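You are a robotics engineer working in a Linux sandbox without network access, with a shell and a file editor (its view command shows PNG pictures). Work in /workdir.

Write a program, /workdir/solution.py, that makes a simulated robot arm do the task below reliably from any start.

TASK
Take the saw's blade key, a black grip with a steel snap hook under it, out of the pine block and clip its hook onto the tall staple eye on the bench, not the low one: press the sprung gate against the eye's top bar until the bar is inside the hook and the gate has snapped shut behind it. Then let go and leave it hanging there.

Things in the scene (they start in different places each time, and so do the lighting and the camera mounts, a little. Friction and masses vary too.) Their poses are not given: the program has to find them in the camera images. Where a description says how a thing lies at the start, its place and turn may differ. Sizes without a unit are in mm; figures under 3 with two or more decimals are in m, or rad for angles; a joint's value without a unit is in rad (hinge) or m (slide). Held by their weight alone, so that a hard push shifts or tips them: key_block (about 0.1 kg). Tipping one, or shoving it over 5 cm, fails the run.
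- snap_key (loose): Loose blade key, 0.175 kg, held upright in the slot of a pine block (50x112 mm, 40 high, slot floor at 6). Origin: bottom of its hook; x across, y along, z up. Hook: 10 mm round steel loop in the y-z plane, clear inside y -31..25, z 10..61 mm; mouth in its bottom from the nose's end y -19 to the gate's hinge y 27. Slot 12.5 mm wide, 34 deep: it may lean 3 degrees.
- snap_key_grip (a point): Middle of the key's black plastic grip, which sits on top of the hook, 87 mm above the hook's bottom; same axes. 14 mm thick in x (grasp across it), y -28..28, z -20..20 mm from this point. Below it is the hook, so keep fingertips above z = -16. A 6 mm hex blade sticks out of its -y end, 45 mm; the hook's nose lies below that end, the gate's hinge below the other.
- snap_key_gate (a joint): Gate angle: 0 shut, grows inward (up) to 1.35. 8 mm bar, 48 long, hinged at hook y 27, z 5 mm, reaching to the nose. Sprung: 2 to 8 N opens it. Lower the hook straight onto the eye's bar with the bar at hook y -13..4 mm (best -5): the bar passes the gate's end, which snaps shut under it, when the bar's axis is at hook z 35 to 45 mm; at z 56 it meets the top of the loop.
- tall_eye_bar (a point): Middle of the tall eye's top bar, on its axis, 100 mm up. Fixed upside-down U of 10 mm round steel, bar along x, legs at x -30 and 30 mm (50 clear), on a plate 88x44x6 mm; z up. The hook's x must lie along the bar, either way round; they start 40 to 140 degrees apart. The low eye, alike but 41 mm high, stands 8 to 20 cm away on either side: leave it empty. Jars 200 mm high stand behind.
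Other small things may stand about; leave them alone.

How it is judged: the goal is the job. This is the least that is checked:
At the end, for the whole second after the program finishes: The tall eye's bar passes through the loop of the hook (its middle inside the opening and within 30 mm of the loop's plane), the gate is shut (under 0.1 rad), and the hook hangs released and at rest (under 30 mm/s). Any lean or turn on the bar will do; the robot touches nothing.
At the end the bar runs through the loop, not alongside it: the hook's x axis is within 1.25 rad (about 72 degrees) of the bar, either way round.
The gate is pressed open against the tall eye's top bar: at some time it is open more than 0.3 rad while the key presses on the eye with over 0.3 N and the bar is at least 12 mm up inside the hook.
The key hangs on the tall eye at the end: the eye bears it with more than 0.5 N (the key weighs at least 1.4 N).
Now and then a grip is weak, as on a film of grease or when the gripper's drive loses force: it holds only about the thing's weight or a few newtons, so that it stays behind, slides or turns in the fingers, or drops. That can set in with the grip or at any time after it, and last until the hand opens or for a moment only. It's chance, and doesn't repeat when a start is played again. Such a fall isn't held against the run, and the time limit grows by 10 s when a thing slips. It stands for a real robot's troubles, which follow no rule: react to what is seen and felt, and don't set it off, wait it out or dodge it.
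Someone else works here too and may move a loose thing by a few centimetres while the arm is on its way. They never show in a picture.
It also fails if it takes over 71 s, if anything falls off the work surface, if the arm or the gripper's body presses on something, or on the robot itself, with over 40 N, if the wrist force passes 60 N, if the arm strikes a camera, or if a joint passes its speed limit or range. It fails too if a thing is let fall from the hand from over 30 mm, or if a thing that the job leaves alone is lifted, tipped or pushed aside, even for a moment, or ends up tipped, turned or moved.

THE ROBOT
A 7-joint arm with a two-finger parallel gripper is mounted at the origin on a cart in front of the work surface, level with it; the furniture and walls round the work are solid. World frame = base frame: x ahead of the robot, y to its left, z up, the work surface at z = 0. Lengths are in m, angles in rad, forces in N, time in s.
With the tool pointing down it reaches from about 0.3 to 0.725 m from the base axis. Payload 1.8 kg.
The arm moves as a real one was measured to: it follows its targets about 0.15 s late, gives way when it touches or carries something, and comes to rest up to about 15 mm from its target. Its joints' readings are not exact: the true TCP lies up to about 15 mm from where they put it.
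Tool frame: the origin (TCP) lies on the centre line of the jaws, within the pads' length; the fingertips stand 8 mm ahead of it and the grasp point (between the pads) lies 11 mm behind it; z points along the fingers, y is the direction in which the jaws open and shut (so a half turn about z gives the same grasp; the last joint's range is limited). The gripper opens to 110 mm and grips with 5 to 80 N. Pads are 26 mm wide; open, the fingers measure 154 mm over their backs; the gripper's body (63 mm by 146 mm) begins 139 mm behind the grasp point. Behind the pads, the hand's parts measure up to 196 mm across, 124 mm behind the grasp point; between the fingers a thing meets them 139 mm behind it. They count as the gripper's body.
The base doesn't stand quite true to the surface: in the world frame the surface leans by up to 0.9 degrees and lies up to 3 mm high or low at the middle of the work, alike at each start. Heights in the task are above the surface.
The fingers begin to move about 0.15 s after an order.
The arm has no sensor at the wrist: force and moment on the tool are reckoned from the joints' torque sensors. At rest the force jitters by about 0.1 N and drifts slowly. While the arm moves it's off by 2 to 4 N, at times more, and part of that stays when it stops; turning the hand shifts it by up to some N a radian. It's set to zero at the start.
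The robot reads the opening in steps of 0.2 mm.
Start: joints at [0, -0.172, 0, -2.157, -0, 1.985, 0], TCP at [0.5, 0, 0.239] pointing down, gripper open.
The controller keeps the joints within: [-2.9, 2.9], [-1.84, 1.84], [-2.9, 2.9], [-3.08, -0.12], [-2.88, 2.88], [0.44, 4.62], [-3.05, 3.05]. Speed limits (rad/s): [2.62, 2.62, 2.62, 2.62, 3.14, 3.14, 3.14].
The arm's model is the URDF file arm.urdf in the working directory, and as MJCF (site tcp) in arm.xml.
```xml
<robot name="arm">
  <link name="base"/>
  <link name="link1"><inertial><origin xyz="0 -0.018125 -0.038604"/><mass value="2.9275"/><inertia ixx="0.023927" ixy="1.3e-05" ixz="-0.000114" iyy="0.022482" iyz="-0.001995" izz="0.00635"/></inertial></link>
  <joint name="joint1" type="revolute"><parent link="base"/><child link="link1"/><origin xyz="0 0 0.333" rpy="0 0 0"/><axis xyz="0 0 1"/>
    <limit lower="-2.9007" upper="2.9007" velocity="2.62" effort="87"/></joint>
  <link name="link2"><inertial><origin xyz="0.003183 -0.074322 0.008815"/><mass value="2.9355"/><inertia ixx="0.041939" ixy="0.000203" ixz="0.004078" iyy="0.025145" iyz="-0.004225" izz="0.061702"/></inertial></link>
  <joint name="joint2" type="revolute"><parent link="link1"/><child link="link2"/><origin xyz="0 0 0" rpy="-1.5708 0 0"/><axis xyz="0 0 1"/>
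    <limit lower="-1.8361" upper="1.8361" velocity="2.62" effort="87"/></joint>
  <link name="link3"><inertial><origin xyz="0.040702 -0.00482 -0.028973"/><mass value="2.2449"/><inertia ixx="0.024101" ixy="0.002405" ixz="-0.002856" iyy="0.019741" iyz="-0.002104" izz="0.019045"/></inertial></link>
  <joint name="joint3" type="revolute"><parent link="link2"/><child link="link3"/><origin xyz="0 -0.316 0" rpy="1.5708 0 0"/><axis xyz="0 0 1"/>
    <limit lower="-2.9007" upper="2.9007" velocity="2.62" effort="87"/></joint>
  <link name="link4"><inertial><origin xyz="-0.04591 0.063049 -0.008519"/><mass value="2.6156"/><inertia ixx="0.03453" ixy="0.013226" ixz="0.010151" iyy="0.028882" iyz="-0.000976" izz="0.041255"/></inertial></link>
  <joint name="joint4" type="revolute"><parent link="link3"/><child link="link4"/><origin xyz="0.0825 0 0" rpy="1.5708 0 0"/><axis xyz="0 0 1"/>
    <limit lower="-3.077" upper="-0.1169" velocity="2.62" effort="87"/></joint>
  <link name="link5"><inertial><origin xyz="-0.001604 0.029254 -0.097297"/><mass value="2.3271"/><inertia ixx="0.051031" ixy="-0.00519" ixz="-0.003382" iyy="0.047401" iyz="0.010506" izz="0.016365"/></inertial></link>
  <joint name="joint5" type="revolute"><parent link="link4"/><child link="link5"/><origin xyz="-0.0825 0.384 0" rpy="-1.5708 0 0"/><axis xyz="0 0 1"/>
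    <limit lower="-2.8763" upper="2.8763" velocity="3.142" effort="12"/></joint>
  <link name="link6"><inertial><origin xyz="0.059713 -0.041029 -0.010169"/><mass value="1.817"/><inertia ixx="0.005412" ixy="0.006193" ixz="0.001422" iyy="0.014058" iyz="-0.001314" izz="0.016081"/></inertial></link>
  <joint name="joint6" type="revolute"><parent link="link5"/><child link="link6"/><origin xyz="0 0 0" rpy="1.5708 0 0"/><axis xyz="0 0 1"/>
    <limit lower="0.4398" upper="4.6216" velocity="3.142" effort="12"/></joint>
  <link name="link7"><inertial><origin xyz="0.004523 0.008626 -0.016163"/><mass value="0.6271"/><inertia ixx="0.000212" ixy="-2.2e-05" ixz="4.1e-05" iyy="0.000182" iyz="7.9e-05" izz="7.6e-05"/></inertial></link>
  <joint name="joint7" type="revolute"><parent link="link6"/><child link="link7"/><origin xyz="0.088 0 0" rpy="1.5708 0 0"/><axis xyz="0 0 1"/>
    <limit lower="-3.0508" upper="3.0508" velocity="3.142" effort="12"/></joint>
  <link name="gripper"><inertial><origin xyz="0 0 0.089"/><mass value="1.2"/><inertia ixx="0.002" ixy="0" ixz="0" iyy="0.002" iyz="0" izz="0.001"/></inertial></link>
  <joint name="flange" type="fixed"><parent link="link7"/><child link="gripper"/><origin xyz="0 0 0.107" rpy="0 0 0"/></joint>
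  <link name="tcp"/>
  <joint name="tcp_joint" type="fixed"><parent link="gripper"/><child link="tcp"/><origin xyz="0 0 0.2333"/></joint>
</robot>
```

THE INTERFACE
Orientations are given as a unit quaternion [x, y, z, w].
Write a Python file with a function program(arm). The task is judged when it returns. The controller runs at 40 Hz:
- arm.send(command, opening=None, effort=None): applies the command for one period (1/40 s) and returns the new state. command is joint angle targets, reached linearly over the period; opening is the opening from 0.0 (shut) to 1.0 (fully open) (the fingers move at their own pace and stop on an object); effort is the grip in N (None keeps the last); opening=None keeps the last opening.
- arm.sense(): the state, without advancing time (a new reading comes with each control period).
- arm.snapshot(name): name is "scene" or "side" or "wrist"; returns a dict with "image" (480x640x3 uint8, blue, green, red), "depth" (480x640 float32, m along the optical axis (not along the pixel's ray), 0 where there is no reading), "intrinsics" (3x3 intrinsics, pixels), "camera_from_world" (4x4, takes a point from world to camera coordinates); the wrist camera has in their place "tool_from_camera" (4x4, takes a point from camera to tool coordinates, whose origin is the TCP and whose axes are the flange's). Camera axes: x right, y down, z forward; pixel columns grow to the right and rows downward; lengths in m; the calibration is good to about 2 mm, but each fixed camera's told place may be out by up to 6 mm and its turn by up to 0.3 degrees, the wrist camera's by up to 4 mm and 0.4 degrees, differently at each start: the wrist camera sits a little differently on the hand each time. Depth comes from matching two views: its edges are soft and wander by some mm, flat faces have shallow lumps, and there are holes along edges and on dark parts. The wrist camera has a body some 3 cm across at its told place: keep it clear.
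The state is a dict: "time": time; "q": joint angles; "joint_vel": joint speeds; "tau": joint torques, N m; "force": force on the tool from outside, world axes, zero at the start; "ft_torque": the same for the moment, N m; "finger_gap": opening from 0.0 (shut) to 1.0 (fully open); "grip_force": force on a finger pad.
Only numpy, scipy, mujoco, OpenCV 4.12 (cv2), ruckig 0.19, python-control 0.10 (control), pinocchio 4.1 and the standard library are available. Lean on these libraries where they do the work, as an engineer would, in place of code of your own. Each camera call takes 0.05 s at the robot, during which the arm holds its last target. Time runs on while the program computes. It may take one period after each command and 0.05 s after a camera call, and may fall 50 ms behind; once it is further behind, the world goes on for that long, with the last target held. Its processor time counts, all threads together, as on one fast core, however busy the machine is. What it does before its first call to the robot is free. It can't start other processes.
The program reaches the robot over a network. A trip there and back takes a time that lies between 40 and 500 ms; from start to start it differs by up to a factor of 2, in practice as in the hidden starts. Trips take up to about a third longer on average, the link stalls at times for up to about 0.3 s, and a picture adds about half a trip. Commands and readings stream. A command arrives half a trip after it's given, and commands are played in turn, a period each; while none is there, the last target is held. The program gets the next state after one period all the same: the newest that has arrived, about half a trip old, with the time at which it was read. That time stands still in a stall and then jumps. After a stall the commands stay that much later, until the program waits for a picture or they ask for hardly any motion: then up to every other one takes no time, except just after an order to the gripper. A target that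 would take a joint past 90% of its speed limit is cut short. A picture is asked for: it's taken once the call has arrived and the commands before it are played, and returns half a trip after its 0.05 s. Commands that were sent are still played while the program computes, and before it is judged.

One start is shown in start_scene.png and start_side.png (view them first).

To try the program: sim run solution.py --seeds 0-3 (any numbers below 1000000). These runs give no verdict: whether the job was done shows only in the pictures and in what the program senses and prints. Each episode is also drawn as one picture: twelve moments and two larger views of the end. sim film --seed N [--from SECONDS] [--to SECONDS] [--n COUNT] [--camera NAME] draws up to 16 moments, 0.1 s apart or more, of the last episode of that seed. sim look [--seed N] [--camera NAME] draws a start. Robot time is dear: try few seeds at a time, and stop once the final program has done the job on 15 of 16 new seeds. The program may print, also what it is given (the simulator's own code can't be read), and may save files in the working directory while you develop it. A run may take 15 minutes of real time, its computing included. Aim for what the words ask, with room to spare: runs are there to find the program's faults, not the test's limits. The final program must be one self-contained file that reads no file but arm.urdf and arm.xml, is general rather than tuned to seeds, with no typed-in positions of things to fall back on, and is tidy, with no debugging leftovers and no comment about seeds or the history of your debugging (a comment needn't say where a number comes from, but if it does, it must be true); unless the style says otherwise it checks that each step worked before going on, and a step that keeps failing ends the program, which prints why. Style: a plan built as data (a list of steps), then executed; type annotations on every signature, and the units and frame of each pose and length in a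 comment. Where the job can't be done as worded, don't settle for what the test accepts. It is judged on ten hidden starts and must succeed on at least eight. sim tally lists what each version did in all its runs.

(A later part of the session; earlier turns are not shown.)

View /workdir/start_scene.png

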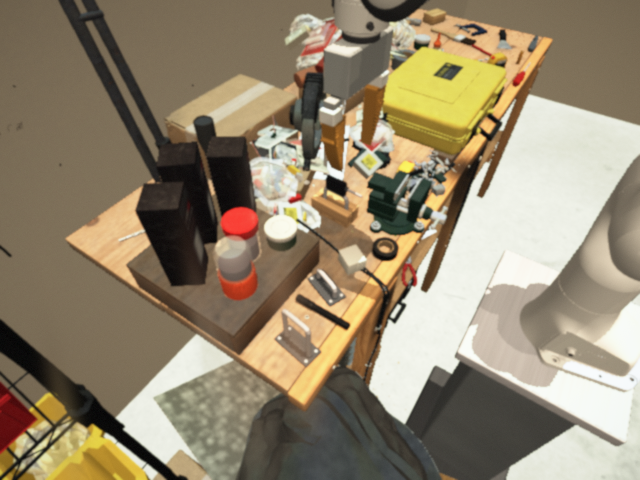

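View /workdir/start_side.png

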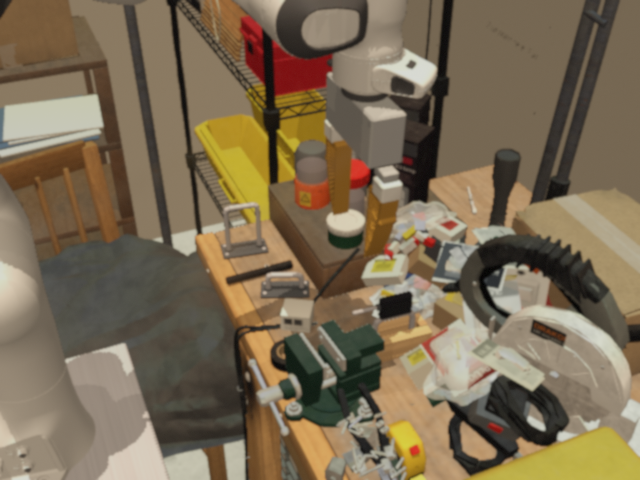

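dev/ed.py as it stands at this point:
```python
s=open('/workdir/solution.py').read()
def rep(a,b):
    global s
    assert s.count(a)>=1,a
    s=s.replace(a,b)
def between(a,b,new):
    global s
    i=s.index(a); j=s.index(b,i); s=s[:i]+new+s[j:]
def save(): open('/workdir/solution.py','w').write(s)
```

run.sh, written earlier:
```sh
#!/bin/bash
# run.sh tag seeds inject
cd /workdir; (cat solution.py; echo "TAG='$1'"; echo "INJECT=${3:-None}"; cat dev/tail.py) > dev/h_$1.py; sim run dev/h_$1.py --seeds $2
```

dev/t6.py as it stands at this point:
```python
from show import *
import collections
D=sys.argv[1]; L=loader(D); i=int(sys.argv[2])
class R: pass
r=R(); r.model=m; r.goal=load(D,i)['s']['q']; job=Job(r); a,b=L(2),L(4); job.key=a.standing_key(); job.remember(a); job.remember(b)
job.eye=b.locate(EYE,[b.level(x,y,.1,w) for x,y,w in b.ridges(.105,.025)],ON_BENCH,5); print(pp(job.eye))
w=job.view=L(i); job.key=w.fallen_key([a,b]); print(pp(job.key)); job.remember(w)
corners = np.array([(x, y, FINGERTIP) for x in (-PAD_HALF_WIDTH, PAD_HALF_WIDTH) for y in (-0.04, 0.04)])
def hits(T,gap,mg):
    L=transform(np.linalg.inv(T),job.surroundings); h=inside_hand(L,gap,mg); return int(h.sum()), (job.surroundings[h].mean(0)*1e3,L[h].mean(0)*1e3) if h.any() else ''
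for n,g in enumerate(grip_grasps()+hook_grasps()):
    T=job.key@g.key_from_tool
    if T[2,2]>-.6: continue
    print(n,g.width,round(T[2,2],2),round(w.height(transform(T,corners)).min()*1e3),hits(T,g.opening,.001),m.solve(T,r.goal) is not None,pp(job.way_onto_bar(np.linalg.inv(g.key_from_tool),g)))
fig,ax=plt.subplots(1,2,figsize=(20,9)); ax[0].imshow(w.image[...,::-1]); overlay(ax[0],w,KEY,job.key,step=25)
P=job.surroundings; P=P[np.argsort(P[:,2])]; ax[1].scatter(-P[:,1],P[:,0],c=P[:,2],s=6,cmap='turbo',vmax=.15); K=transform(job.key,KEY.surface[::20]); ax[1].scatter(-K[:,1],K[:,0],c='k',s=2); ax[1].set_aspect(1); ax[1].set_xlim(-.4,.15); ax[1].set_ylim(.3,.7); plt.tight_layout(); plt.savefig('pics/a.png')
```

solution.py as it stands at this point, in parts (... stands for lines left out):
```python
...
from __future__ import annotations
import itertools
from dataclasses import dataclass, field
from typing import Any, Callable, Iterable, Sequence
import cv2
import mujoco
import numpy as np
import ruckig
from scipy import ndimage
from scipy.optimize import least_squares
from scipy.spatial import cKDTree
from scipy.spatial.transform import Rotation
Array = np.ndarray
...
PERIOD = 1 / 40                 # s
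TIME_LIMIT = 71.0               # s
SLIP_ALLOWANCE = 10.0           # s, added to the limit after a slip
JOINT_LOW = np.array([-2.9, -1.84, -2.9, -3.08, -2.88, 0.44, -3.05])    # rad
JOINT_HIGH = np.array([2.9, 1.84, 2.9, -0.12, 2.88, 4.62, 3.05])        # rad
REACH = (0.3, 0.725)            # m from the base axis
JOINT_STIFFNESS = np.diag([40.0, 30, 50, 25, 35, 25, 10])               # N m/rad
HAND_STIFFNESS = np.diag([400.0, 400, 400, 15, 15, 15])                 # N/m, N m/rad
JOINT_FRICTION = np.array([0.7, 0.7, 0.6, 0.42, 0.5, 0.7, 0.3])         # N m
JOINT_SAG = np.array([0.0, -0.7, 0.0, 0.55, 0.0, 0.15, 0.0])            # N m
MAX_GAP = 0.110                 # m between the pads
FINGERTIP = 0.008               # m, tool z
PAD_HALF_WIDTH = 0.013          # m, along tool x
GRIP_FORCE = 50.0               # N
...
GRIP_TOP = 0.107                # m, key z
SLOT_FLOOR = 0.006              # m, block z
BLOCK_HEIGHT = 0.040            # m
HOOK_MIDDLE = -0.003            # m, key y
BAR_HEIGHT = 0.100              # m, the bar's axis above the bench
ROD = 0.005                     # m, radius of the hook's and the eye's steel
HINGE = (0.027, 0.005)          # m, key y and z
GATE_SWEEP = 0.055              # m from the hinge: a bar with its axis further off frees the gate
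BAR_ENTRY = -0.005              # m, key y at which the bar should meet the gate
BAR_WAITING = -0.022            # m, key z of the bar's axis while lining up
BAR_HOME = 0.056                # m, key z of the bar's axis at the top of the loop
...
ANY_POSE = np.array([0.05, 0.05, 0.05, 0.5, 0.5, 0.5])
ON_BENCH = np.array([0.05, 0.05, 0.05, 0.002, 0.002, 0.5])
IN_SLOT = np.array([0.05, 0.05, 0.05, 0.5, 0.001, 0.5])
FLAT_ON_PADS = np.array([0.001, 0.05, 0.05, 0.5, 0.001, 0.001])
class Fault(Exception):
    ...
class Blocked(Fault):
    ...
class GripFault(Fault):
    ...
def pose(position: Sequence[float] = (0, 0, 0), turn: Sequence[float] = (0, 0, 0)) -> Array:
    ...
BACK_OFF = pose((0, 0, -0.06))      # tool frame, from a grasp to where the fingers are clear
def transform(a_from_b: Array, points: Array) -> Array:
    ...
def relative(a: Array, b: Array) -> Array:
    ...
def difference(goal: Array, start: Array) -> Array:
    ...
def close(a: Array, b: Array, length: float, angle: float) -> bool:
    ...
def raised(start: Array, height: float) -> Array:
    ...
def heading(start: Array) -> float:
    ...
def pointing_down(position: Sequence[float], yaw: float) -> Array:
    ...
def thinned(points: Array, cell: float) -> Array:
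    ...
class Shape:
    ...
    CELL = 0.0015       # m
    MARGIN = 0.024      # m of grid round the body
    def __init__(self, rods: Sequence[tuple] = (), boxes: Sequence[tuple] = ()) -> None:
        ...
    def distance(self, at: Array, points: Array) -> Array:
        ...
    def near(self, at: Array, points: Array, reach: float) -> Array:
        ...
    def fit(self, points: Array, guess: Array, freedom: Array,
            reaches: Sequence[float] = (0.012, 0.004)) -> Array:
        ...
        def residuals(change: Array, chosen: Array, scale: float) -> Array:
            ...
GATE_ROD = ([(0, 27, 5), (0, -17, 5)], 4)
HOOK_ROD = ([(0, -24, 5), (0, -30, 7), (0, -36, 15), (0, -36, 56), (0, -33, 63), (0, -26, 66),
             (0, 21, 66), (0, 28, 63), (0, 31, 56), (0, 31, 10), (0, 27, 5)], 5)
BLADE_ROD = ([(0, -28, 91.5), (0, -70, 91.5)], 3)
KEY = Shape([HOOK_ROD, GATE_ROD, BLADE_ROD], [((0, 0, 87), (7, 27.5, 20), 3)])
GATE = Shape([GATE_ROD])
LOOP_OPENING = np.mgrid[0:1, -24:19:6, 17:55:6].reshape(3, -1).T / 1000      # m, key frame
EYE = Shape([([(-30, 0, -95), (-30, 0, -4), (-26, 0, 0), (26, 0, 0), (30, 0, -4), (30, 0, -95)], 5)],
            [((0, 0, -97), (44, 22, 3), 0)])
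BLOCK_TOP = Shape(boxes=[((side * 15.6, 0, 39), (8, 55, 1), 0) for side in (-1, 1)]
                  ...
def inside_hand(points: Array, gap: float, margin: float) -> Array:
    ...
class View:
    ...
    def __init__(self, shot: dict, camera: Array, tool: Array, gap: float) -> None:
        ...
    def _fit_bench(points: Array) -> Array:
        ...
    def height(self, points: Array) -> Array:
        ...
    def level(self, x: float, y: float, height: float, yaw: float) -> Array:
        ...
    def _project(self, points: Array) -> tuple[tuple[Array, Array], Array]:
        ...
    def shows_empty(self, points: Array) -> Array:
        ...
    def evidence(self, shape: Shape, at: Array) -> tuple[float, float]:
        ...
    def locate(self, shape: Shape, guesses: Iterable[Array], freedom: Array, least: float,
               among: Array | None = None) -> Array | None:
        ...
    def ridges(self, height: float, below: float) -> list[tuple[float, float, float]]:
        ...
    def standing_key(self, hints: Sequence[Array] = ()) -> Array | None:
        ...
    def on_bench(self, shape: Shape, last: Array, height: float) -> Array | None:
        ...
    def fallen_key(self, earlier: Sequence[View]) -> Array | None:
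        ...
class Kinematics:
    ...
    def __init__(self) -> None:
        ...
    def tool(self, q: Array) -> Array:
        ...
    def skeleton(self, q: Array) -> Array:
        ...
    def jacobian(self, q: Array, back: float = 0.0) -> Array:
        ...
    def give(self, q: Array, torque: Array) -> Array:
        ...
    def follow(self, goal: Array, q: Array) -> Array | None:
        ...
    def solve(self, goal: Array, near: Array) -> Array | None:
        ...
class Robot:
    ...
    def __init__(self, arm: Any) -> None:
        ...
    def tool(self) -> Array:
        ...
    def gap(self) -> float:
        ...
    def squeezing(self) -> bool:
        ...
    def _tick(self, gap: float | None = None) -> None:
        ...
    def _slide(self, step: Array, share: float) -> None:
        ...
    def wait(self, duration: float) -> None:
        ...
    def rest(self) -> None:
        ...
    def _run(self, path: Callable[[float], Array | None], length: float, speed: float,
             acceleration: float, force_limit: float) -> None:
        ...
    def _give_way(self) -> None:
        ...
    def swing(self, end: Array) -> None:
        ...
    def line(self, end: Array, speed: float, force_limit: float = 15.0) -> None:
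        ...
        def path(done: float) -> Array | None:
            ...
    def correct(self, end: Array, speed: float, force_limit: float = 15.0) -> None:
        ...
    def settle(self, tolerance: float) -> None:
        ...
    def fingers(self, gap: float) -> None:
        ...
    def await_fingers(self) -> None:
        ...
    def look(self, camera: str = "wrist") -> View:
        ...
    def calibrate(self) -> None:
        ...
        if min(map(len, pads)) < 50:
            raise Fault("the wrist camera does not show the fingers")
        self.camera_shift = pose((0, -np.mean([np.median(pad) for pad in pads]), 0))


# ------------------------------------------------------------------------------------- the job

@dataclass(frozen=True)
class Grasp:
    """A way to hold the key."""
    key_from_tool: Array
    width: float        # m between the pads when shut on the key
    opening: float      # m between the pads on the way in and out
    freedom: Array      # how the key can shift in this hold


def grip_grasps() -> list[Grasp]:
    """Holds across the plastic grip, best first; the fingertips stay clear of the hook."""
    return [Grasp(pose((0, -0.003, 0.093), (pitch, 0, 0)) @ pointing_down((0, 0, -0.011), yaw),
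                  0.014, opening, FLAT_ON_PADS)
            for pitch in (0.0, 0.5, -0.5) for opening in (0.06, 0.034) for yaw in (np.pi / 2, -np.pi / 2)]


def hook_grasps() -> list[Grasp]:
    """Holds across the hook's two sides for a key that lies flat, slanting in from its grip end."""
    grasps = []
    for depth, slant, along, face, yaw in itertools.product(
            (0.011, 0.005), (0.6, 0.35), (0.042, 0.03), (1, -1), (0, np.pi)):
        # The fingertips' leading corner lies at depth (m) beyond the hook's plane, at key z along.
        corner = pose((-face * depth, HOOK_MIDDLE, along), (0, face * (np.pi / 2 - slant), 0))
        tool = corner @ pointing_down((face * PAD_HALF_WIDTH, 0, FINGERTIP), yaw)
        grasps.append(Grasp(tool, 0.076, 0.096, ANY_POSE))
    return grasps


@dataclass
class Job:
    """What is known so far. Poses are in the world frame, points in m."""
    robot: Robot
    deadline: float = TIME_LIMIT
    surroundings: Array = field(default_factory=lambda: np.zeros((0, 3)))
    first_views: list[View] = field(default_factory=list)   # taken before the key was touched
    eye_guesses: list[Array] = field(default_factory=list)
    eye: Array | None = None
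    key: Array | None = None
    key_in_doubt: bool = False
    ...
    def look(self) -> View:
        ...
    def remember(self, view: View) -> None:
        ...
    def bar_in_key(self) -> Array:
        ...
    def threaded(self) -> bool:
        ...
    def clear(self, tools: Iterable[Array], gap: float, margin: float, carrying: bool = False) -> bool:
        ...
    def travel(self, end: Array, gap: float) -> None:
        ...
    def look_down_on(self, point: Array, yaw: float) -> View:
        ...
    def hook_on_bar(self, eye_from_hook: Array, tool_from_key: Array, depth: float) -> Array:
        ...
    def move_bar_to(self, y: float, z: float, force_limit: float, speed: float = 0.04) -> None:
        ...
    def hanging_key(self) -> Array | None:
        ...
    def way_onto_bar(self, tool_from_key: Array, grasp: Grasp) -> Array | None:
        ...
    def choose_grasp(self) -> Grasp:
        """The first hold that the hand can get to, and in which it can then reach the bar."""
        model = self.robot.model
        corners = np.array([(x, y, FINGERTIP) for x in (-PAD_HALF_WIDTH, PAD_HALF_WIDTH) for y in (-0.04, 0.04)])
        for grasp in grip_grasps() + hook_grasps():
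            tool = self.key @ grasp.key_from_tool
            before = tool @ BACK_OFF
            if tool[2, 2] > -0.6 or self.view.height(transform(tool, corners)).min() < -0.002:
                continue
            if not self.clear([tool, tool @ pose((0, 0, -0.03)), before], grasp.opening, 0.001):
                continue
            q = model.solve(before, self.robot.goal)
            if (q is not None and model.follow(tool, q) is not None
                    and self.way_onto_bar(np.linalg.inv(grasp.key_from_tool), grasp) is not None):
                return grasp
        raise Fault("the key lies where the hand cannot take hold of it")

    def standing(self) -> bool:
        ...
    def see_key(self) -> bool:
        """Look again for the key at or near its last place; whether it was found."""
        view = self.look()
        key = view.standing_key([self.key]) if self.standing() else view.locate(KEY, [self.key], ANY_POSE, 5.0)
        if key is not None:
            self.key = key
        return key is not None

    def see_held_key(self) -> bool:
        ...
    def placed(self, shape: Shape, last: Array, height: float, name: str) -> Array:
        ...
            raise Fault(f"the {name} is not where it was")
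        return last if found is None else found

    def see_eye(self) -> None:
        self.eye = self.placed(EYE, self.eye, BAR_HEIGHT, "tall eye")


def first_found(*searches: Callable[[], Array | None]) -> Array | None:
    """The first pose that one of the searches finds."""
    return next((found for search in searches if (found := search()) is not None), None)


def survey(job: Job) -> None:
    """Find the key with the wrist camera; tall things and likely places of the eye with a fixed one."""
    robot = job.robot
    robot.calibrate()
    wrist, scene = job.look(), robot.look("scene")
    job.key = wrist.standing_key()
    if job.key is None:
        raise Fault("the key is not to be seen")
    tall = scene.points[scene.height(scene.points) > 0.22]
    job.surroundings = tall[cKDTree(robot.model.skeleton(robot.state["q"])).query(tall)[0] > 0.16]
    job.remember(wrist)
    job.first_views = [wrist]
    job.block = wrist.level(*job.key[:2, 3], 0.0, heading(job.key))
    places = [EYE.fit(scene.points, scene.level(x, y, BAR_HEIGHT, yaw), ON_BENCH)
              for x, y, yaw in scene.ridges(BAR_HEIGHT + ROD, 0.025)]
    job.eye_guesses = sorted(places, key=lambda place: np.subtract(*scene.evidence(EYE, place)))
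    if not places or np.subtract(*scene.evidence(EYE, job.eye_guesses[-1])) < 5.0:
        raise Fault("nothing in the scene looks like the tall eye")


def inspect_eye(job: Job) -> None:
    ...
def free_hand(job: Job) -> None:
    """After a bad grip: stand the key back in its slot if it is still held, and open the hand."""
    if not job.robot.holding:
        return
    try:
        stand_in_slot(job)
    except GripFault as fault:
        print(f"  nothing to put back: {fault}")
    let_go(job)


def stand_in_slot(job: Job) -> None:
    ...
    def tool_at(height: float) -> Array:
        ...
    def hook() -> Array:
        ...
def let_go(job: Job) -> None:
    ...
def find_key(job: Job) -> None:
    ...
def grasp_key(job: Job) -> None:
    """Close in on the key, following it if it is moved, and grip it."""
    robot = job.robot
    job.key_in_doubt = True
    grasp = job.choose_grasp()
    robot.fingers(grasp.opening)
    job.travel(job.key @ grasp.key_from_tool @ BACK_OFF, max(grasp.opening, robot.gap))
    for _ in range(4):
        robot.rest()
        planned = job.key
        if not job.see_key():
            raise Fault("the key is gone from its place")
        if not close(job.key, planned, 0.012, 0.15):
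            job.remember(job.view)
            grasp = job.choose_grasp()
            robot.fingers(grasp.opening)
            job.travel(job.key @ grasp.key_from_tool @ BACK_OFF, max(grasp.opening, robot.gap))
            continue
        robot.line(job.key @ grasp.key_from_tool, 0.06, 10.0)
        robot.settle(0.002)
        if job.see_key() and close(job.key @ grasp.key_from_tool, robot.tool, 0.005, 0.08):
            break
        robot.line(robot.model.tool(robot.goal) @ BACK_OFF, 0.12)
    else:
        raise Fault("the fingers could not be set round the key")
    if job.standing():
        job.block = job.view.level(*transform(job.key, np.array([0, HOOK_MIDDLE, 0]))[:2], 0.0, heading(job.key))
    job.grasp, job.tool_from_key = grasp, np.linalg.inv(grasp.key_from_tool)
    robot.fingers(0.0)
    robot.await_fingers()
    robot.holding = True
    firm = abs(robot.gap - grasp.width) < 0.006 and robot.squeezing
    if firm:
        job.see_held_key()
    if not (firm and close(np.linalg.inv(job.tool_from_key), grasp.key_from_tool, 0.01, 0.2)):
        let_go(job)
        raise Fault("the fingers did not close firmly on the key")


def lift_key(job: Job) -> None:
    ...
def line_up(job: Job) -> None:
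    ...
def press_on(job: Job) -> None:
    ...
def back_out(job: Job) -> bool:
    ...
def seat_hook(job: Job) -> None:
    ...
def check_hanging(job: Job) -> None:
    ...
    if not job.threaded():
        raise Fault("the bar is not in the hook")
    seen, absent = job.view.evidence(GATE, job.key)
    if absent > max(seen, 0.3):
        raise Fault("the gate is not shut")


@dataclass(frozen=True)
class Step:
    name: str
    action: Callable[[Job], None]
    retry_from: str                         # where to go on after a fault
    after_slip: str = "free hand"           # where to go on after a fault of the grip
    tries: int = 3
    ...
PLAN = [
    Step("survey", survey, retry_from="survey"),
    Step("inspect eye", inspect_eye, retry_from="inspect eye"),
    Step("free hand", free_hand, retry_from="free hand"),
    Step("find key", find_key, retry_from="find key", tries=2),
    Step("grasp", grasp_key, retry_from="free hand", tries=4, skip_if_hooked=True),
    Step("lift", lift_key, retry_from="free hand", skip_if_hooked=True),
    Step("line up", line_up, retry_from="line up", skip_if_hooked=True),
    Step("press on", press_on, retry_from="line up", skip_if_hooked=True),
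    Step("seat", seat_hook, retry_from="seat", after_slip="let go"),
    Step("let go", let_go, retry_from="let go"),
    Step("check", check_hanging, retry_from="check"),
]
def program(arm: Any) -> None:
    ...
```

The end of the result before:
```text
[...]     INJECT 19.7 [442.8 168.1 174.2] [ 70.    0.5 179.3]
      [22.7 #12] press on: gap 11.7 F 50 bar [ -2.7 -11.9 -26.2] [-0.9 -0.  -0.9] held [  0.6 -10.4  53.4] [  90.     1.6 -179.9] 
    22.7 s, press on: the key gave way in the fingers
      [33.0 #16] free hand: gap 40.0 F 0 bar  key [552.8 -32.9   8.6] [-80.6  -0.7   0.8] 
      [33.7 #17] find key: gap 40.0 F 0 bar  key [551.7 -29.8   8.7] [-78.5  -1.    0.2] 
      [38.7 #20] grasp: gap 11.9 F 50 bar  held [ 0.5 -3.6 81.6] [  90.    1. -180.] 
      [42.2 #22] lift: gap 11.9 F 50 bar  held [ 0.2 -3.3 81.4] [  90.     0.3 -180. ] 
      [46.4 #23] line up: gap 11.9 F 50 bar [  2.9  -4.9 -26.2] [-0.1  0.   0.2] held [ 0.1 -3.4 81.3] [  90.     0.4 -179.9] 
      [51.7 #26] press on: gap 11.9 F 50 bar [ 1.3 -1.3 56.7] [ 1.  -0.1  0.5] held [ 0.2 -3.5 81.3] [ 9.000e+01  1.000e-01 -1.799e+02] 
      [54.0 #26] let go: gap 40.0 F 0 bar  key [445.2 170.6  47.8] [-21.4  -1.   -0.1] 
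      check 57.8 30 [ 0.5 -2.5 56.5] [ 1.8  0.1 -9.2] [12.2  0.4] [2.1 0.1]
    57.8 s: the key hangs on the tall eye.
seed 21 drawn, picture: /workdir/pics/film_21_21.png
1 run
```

```bash
cd /workdir; python dev/t6.py s5_2011 20; cp pics/a.png pics/b.png; python dev/t6.py s6_2007 13
```

View /workdir/pics/b.png

View /workdir/pics/a.png

```text
import 1.966703176498413
[421.5 319.3 108.9] [-8.1 -1.   0.4]
[467.1 187.6  23.4] [-41.2  63.1  67.2]
14 0.076 -0.83 -3 (102, (array([500.1, 144.2,  62.7]), array([ -4.8, -59.1,  -6.4]))) True [0. 0. 0.] [0. 0. 0.]
15 0.076 -0.83 -3 (102, (array([500.1, 144.2,  62.7]), array([ 4.8, 59.1, -6.4]))) True [0. 0. 0.] [0. 0. 0.]
18 0.076 -0.83 -5 (193, (array([500.3, 148.5,  62.2]), array([  1.2, -58. , -11.4]))) True [0. 0. 0.] [0. 0. 0.]
19 0.076 -0.83 -5 (193, (array([500.3, 148.5,  62.2]), array([ -1.2,  58. , -11.4]))) True [0. 0. 0.] [0. 0. 0.]
22 0.076 -0.9 -3 (170, (array([500.3, 145.7,  61.3]), array([ -2. , -58.3,  -8.9]))) True [8. 0. 0.] [ 0.  17.2  0. ]
23 0.076 -0.9 -3 (170, (array([500.3, 145.7,  61.3]), array([ 2. , 58.3, -8.9]))) True [8. 0. 0.] [ 0.  17.2  0. ]
26 0.076 -0.9 -5 (198, (array([500.4, 153.6,  64. ]), array([  1.2, -57.6, -15.1]))) True [8. 0. 0.] [ 0.  17.2  0. ]
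27 0.076 -0.9 -5 (198, (array([500.4, 153.6,  64. ]), array([ -1.2,  57.6, -15.1]))) True [8. 0. 0.] [ 0.  17.2  0. ]
30 0.076 -0.83 2 (13, (array([498.3, 149.8,  73.1]), array([-10.2, -60.4,  -9.4]))) True [0. 0. 0.] [0. 0. 0.]
31 0.076 -0.83 2 (13, (array([498.3, 149.8,  73.1]), array([10.2, 60.4, -9.4]))) True [0. 0. 0.] [0. 0. 0.]
34 0.076 -0.83 0 (166, (array([500.3, 151.9,  64.5]), array([  0.7, -58. ,  -7.5]))) True [0. 0. 0.] [0. 0. 0.]
35 0.076 -0.83 0 (166, (array([500.3, 151.9,  64.5]), array([-0.7, 58. , -7.5]))) True [0. 0. 0.] [0. 0. 0.]
38 0.076 -0.9 2 (83, (array([500. , 151.6,  67.1]), array([ -6.4, -58.9,  -8.4]))) True [8. 0. 0.] [ 0.  17.2  0. ]
39 0.076 -0.9 2 (83, (array([500. , 151.6,  67.1]), array([ 6.4, 58.9, -8.4]))) True [8. 0. 0.] [ 0.  17.2  0. ]
42 0.076 -0.9 0 (186, (array([500.3, 155.5,  66.4]), array([  1.1, -58. , -11.6]))) True [8. 0. 0.] [ 0.  17.2  0. ]
43 0.076 -0.9 0 (186, (array([500.3, 155.5,  66.4]), array([ -1.1,  58. , -11.6]))) True [8. 0. 0.] [ 0.  17.2  0. ]
import 1.2384247779846191
[424.9 303.8 106.6] [-22.2  -1.3   0.3]
[547.   29.9   9.6] [-68.4 -48.8   2. ]
0 0.014 -0.66 21 (17, (array([517.1, 144.1,  68.5]), array([ 21.7, -32.8, -44.3]))) True [0. 0. 0.] [0. 0. 0.]
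1 0.014 -0.66 21 (17, (array([517.1, 144.1,  68.5]), array([-21.7,  32.8, -44.3]))) True [0. 0. 0.] [180.   0.   0.]
2 0.014 -0.66 21 (47, (array([514.3, 130.7,  72.1]), array([ 13.9, -22.6, -38.4]))) True [0. 0. 0.] [0. 0. 0.]
3 0.014 -0.66 21 (47, (array([514.3, 130.7,  72.1]), array([-13.9,  22.6, -38.4]))) True [0. 0. 0.] [180.   0.   0.]
12 0.076 -0.99 18 (916, (array([605.3,  62.4, 136.6]), array([   6.1,  -72.3, -101. ]))) True [0. 0. 0.] [180.   0.   0.]
13 0.076 -0.99 18 (916, (array([605.3,  62.4, 136.6]), array([  -6.1,   72.3, -101. ]))) True [0. 0. 0.] [180.   0.   0.]
16 0.076 -0.99 10 (1019, (array([610.7,  59.8, 135.6]), array([   0.8,  -76.2, -107.3]))) True [0. 0. 0.] [180.   0.   0.]
17 0.076 -0.99 10 (1019, (array([610.7,  59.8, 135.6]), array([  -0.8,   76.2, -107.3]))) True [0. 0. 0.] [180.   0.   0.]
20 0.076 -0.93 11 (836, (array([612.3,  49. , 136.7]), array([  -7.4,  -73.4, -107.9]))) True [ 8. -0.  0.] [180.  -17.2   0. ]
21 0.076 -0.93 11 (836, (array([612.3,  49. , 136.7]), array([   7.4,   73.4, -107.9]))) True [ 8. -0.  0.] [180.  -17.2   0. ]
24 0.076 -0.93 3 (747, (array([613.9,  44.4, 125.7]), array([ -10.2,  -72.8, -103.5]))) True [ 8. -0.  0.] [180.  -17.2   0. ]
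25 0.076 -0.93 3 (747, (array([613.9,  44.4, 125.7]), array([  10.2,   72.8, -103.5]))) True [ 8. -0.  0.] [180.  -17.2   0. ]
28 0.076 -0.99 22 (830, (array([610.1,  60. , 140.7]), array([   6.4,  -75.8, -100.6]))) True [0. 0. 0.] [180.   0.   0.]
29 0.076 -0.99 22 (830, (array([610.1,  60. , 140.7]), array([  -6.4,   75.8, -100.6]))) True [0. 0. 0.] [180.   0.   0.]
32 0.076 -0.99 14 (937, (array([612. ,  56.8, 136.7]), array([   0.6,  -76.2, -103.8]))) True [0. 0. 0.] [180.   0.   0.]
33 0.076 -0.99 14 (937, (array([612. ,  56.8, 136.7]), array([  -0.6,   76.2, -103.8]))) True [0. 0. 0.] [180.   0.   0.]
36 0.076 -0.93 16 (768, (array([615.5,  47.4, 138.5]), array([  -7.6,  -75.8, -104.9]))) True [ 8. -0.  0.] [180.  -17.2   0. ]
37 0.076 -0.93 16 (768, (array([615.5,  47.4, 138.5]), array([   7.6,   75.8, -104.9]))) True [ 8. -0.  0.] [180.  -17.2   0. ]
40 0.076 -0.93 8 (725, (array([613.9,  43.4, 123.8]), array([-10.7, -72.4, -96.4]))) True [ 8. -0.  0.] [180.  -17.2   0. ]
41 0.076 -0.93 8 (725, (array([613.9,  43.4, 123.8]), array([ 10.7,  72.4, -96.4]))) True [ 8. -0.  0.] [180.  -17.2   0. ]
```

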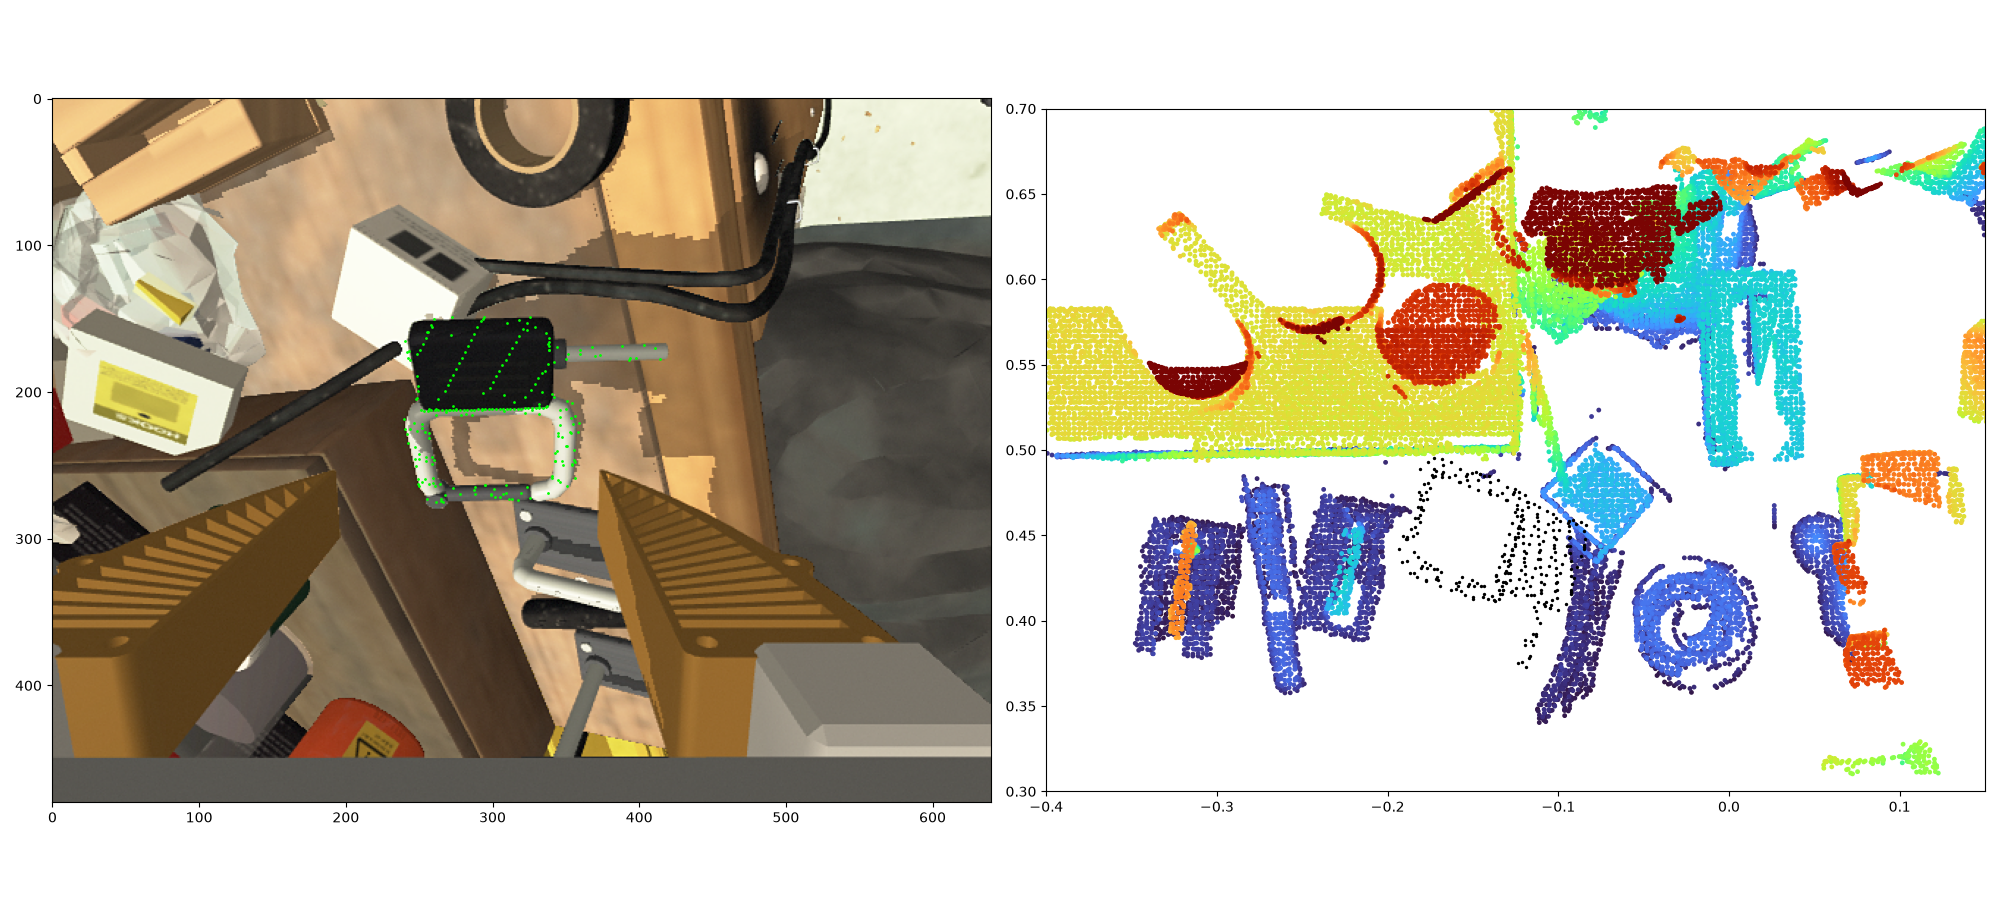

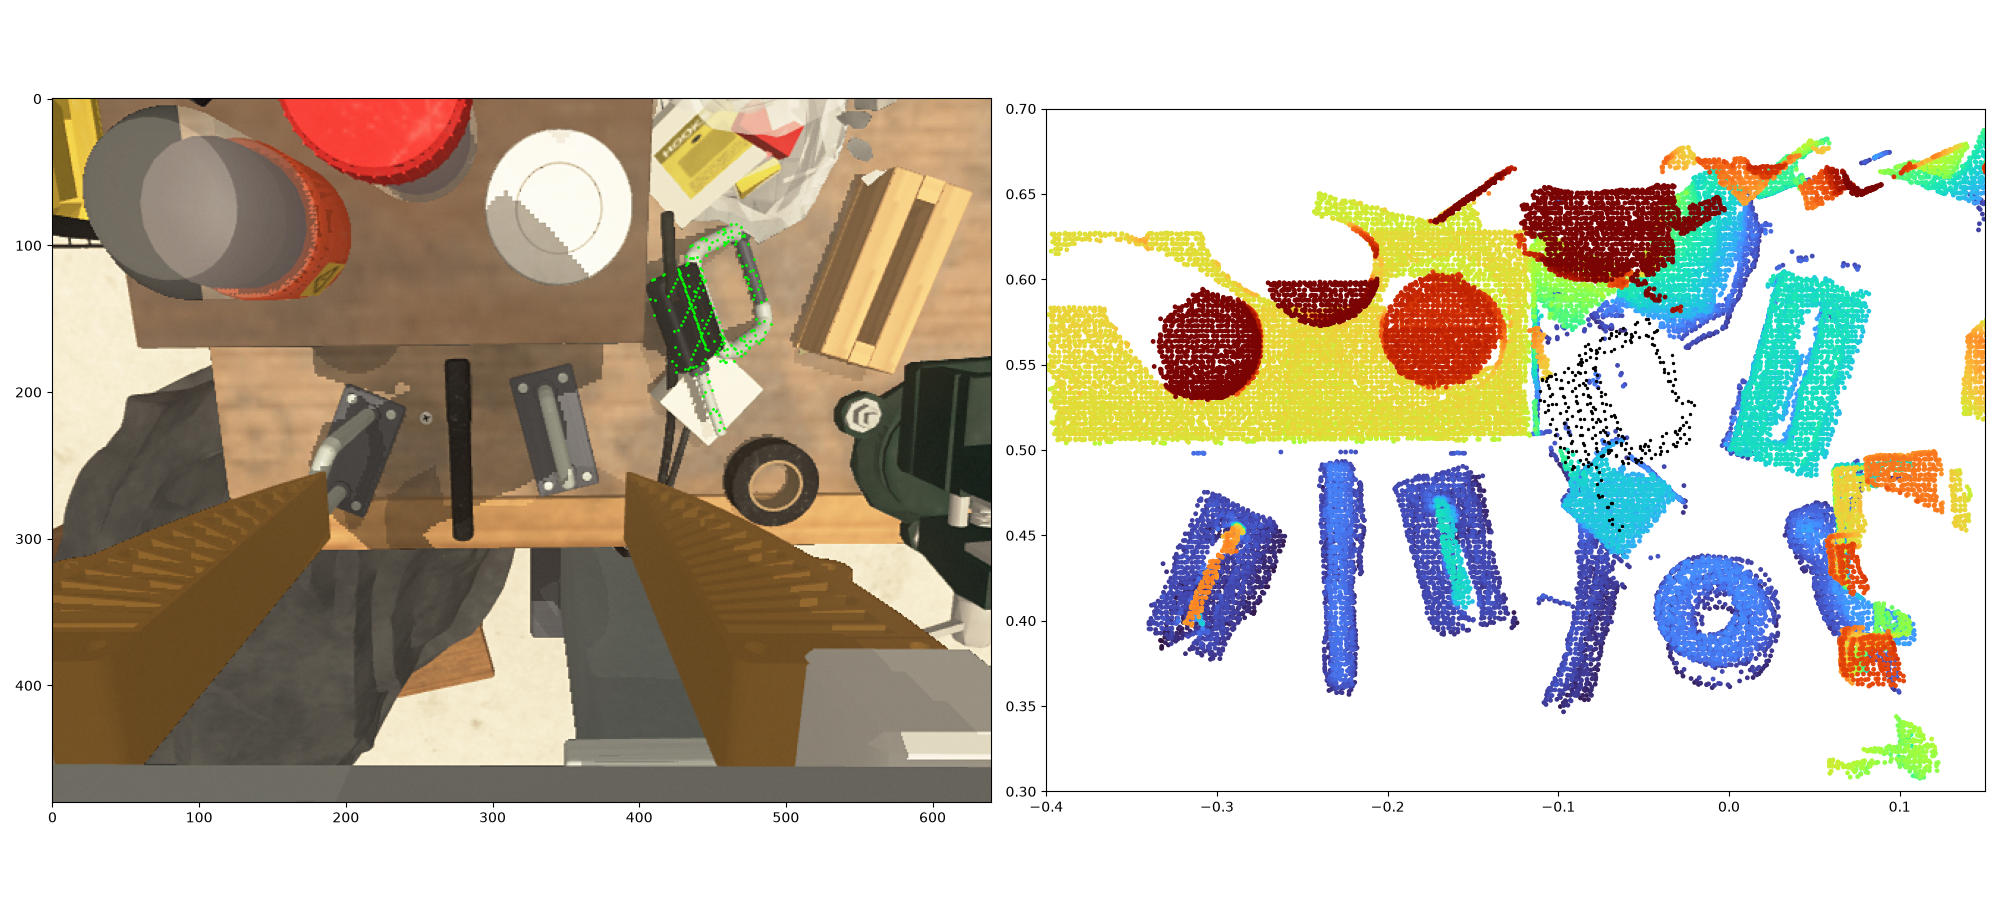

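```bash
cd /workdir/dev; python - <<'E'
from ed import *
between("def grip_grasps","@dataclass\nclass Job",'''def grip_grasps() -> list[Grasp]:
    """Holds across the plastic grip, best first; the fingertips stay clear of the hook."""
    return [Grasp(pose((0, along, 0.093), (pitch, 0, 0)) @ pointing_down((0, 0, -0.011), yaw),
                  0.014, opening, FLAT_ON_PADS)
            for pitch, along, opening, yaw in itertools.product(
                (0.0, -0.25, 0.25, -0.5, 0.5, -0.8), (HOOK_MIDDLE, -0.014, 0.012), (0.06, 0.04, 0.028),
                (np.pi / 2, -np.pi / 2))]


def hook_grasps() -> list[Grasp]:
    """Holds across the hook's two sides for a fallen key, slanting in from its grip end."""
    grasps = []
    for depth, opening, slant, along, face, yaw in itertools.product(
            (0.011, 0.005), (0.096, 0.087), (0.6, 0.8, 0.35, 1.0), (0.042, 0.03, 0.05, 0.02), (1, -1), (0, np.pi)):
        # The fingertips' leading corner lies at depth (m) beyond the hook's plane, at key z along (m).
        corner = pose((-face * depth, HOOK_MIDDLE, along), (0, face * (np.pi / 2 - slant), 0))
        tool = corner @ pointing_down((face * PAD_HALF_WIDTH, 0, FINGERTIP), yaw)
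        grasps.append(Grasp(tool, 0.076, opening, ANY_POSE))
    return grasps


GRASPS = grip_grasps() + hook_grasps()


''')
rep("in grip_grasps() + hook_grasps():","in GRASPS:")
rep('''        key = view.standing_key([self.key]) if self.standing() else view.locate(KEY, [self.key], ANY_POSE, 5.0)
''','''        if self.standing():
            key = view.standing_key([self.key])
        else:
            key = first_found(lambda: view.locate(KEY, [self.key], ANY_POSE, 5.0),
                              lambda: view.fallen_key(self.first_views))
''')
between("    firm = abs(robot.gap","        let_go(job)",'''    firm = abs(robot.gap - grasp.width) < 0.006
    if firm:
        job.see_held_key()
    if not (firm and robot.squeezing and close(np.linalg.inv(job.tool_from_key), grasp.key_from_tool, 0.01, 0.2)):
''')
i=s_=None
import ed
a=ed.s.index("def first_found"); b=ed.s.index("def survey"); blk=ed.s[a:b]; ed.s=ed.s[:a]+ed.s[b:]
rep("@dataclass(frozen=True)\nclass Grasp",blk+"@dataclass(frozen=True)\nclass Grasp")
save()
E
cd ..; sed -i 's/^for n,g in enumerate(grip_grasps()+hook_grasps()):/t=time.time()\ntry: g=job.choose_grasp(); print("chosen",g.width,g.opening,pp(g.key_from_tool),pp(job.key@g.key_from_tool))\nexcept Fault as e: print(e)\nprint(time.time()-t)\nfor n,g in []:/' dev/t6.py; for a in "s5_2011 20" "s6_2007 13" "s4_1805 11" "d1_1291 10"; do python dev/t6.py $a | tail -2; done
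MY="
def m_y(j): return j.robot.model.tool(j.robot.goal)[1,3]"
(dev/run.sh s5 12 "dict(when=lambda s,j: s.step=='line up' and m_y(j)>0.17, gap=.03, ticks=12)$MY" > dev/o1 &
dev/run.sh s6 16 "dict(when=lambda s,j: s.step=='line up' and m_y(j)>0.14, gap=.03, ticks=12)$MY" > dev/o2 &
dev/run.sh s7 14 "dict(when=lambda s,j: s.step=='press on', gap=.03, ticks=12)" > dev/o3; wait); cat dev/o[1-3]
```

```text
chosen 0.076 0.096 [-2.9 -3.  43.8] [  0.  -55.6 180. ] [448.3 148.9  32.4] [ -95.8   21.  -153.4]
0.04605436325073242
chosen 0.014 0.06 [  0. -14.  82.] [ 90.   0. 180.] [508.8  80.7  63.3] [ 23.1  -1.3 131.2]
0.065765380859375
chosen 0.076 0.096 [ 4.3 -3.  41.7] [  0.   32.7 180. ] [496.7  77.9  39.4] [ -8.4 -26.1 170.5]
0.09099030494689941
the key lies where the hand cannot take hold of it
0.20190167427062988
seed 12: ran (28.85 s, 4.02 s of it while the program computed)
  peaks (forces smoothed over 0.04 s; joint_speed as a share of its limit): {'wrist_N': 2.6, 'joint_speed': 0.22}
  printed:
    /workdir/data/s5_2173
      [1.1 #3] survey: gap 110.0 F 0 bar  key [545.9 -17.8  12.3] [-85.5  -0.4   0.7] lag 0.26
      [4.5 #4] inspect eye: gap 110.0 F 0 bar  key [545.9 -17.8  12.3] [-85.5  -0.4   0.7] 
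      [12.1 #7] grasp: gap 11.9 F 50 bar  held [ 0.6 -1.1 83.2] [ 90.    1.6 180. ] 
      [15.5 #9] lift: gap 11.9 F 50 bar  held [ 0.5 -1.1 83. ] [  90.     0.7 -180. ] 
    INJECT 17.8 [539.   60.5 243. ] [ 17.8  -0.  179.4]
      [19.4 #9] line up: gap 0.4 F 0 bar [-344.  -100.4   50.7] [77.4  0.1  0.7] held [ 0.5 -1.1 83. ] [  90.     0.7 -180. ] 
    19.4 s, line up: the key fell out of the hand
      nothing to put back: the hand is empty
      [21.5 #10] free hand: gap 40.0 F 0 bar  key [547.6 -16.7  63. ] [-85.8  -0.5   1. ] 
      [22.4 #11] find key: gap 110.0 F 0 bar  key [474.3 170.7  15. ] [-76.6  88.4  48.9] 
    22.4 s, grasp: the key lies where the hand cannot take hold of it
      [23.9 #12] find key: gap 110.0 F 0 bar  key [473.7 170.9  14.4] [-92.4  88.2  33.5] 
    23.9 s, grasp: the key lies where the hand cannot take hold of it
      [25.3 #13] find key: gap 110.0 F 0 bar  key [473.9 171.   14.7] [-87.9  88.5  37.7] 
    25.3 s, grasp: the key lies where the hand cannot take hold of it
      [26.7 #14] find key: gap 110.0 F 0 bar  key [473.8 171.6  14.6] [-88.   88.3  36.9] 
    26.7 s, grasp: the key lies where the hand cannot take hold of it
    Giving up: 'grasp' failed 4 times.
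seed 12 drawn, picture: /workdir/pics/film_25_12.png
1 run
seed 16: ran (44.48 s, 9.02 s of it while the program computed)
  peaks (forces smoothed over 0.04 s; joint_speed as a share of its limit): {'wrist_N': 2.78, 'joint_speed': 0.44}
  printed:
    /workdir/data/s6_2166
      [0.9 #3] survey: gap 110.0 F 0 bar  key [515.6 -24.2  10.7] [-77.6  -0.7   0.1] lag 0.23
      [3.6 #4] inspect eye: gap 110.0 F 0 bar  key [515.6 -24.2  10.7] [-77.6  -0.7   0.1] 
      [10.1 #7] grasp: gap 11.9 F 50 bar  held [ 0.1 -4.  81.5] [  90.     0.7 -180. ] 
      [13.2 #9] lift: gap 11.9 F 50 bar  held [ 0.3 -3.9 81.4] [  90.     0.5 -180. ] 
    INJECT 15.2 [509.9  52.  217.8] [ 25.7  -0.4 179.3]
      [16.6 #9] line up: gap 0.4 F 0 bar [-299.4  -20.8   48.1] [71.8  0.1  0.2] held [ 0.3 -3.9 81.4] [  90.     0.5 -180. ] 
    16.6 s, line up: the key fell out of the hand
      nothing to put back: the hand is empty
      [18.6 #10] free hand: gap 40.0 F 0 bar  key [518.4 -20.2  62.1] [-78.8  -0.5   0.9] 
      [30.1 #14] find key: gap 110.0 F 0 bar  key [518.4 -20.2  62.1] [-78.8  -0.5   0.9] 
    30.1 s, find key: the key is nowhere to be seen
      [42.0 #18] find key: gap 110.0 F 0 bar  key [518.4 -20.2  62.1] [-78.8  -0.5   0.9] 
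    42.0 s, find key: the key is nowhere to be seen
    Giving up: 'find key' failed 2 times.
seed 16 drawn, picture: /workdir/pics/film_24_16.png
1 run
seed 14: ran (47.55 s, 11.28 s of it while the program computed)
  peaks (forces smoothed over 0.04 s; joint_speed as a share of its limit): {'wrist_N': 2.91, 'joint_speed': 0.44}
  printed:
    /workdir/data/s7_2169
      [1.0 #3] survey: gap 110.0 F 0 bar  key [532.5 -41.    9.2] [-109.3    0.     0.2] lag 0.26
      [3.4 #4] inspect eye: gap 110.0 F 0 bar  key [532.5 -41.    9.2] [-109.3    0.     0.2] 
      [9.7 #7] grasp: gap 11.9 F 50 bar  held [-0.7 -3.2 81.4] [  90.     0.9 -180. ] 
      [13.1 #9] lift: gap 11.9 F 50 bar  held [ 0.  -3.3 81.5] [  90.     0.7 -179.9] 
      [17.1 #11] line up: gap 11.9 F 50 bar [  0.8  -5.6 -20. ] [-1.795e+02 -1.000e-01  2.000e-01] held [ 0.2 -3.3 81.3] [  90.     0.8 -179.9] 
    INJECT 17.1 [403.9 152.7 205.2] [ -74.4    0.2 -179. ]
      [18.5 #11] press on: gap 0.4 F 0 bar [ 1.9 -5.2  3.5] [-1.795e+02  1.000e-01  2.000e-01] held [ 0.2 -3.3 81.3] [  90.     0.8 -179.9] 
    18.5 s, press on: the key fell out of the hand
      nothing to put back: the hand is empty
      [20.7 #12] free hand: gap 40.0 F 0 bar  key [407.8 149.6 100.5] [-164.4    1.     0.6] 
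      [33.0 #16] find key: gap 110.0 F 0 bar  key [407.8 149.6 100.5] [-164.4    1.     0.6] 
    33.0 s, find key: the key is nowhere to be seen
      [44.9 #20] find key: gap 110.0 F 0 bar  key [407.8 149.6 100.5] [-164.4    1.     0.6] 
    44.9 s, find key: the key is nowhere to be seen
    Giving up: 'find key' failed 2 times.
seed 14 drawn, picture: /workdir/pics/film_26_14.png
1 run
```

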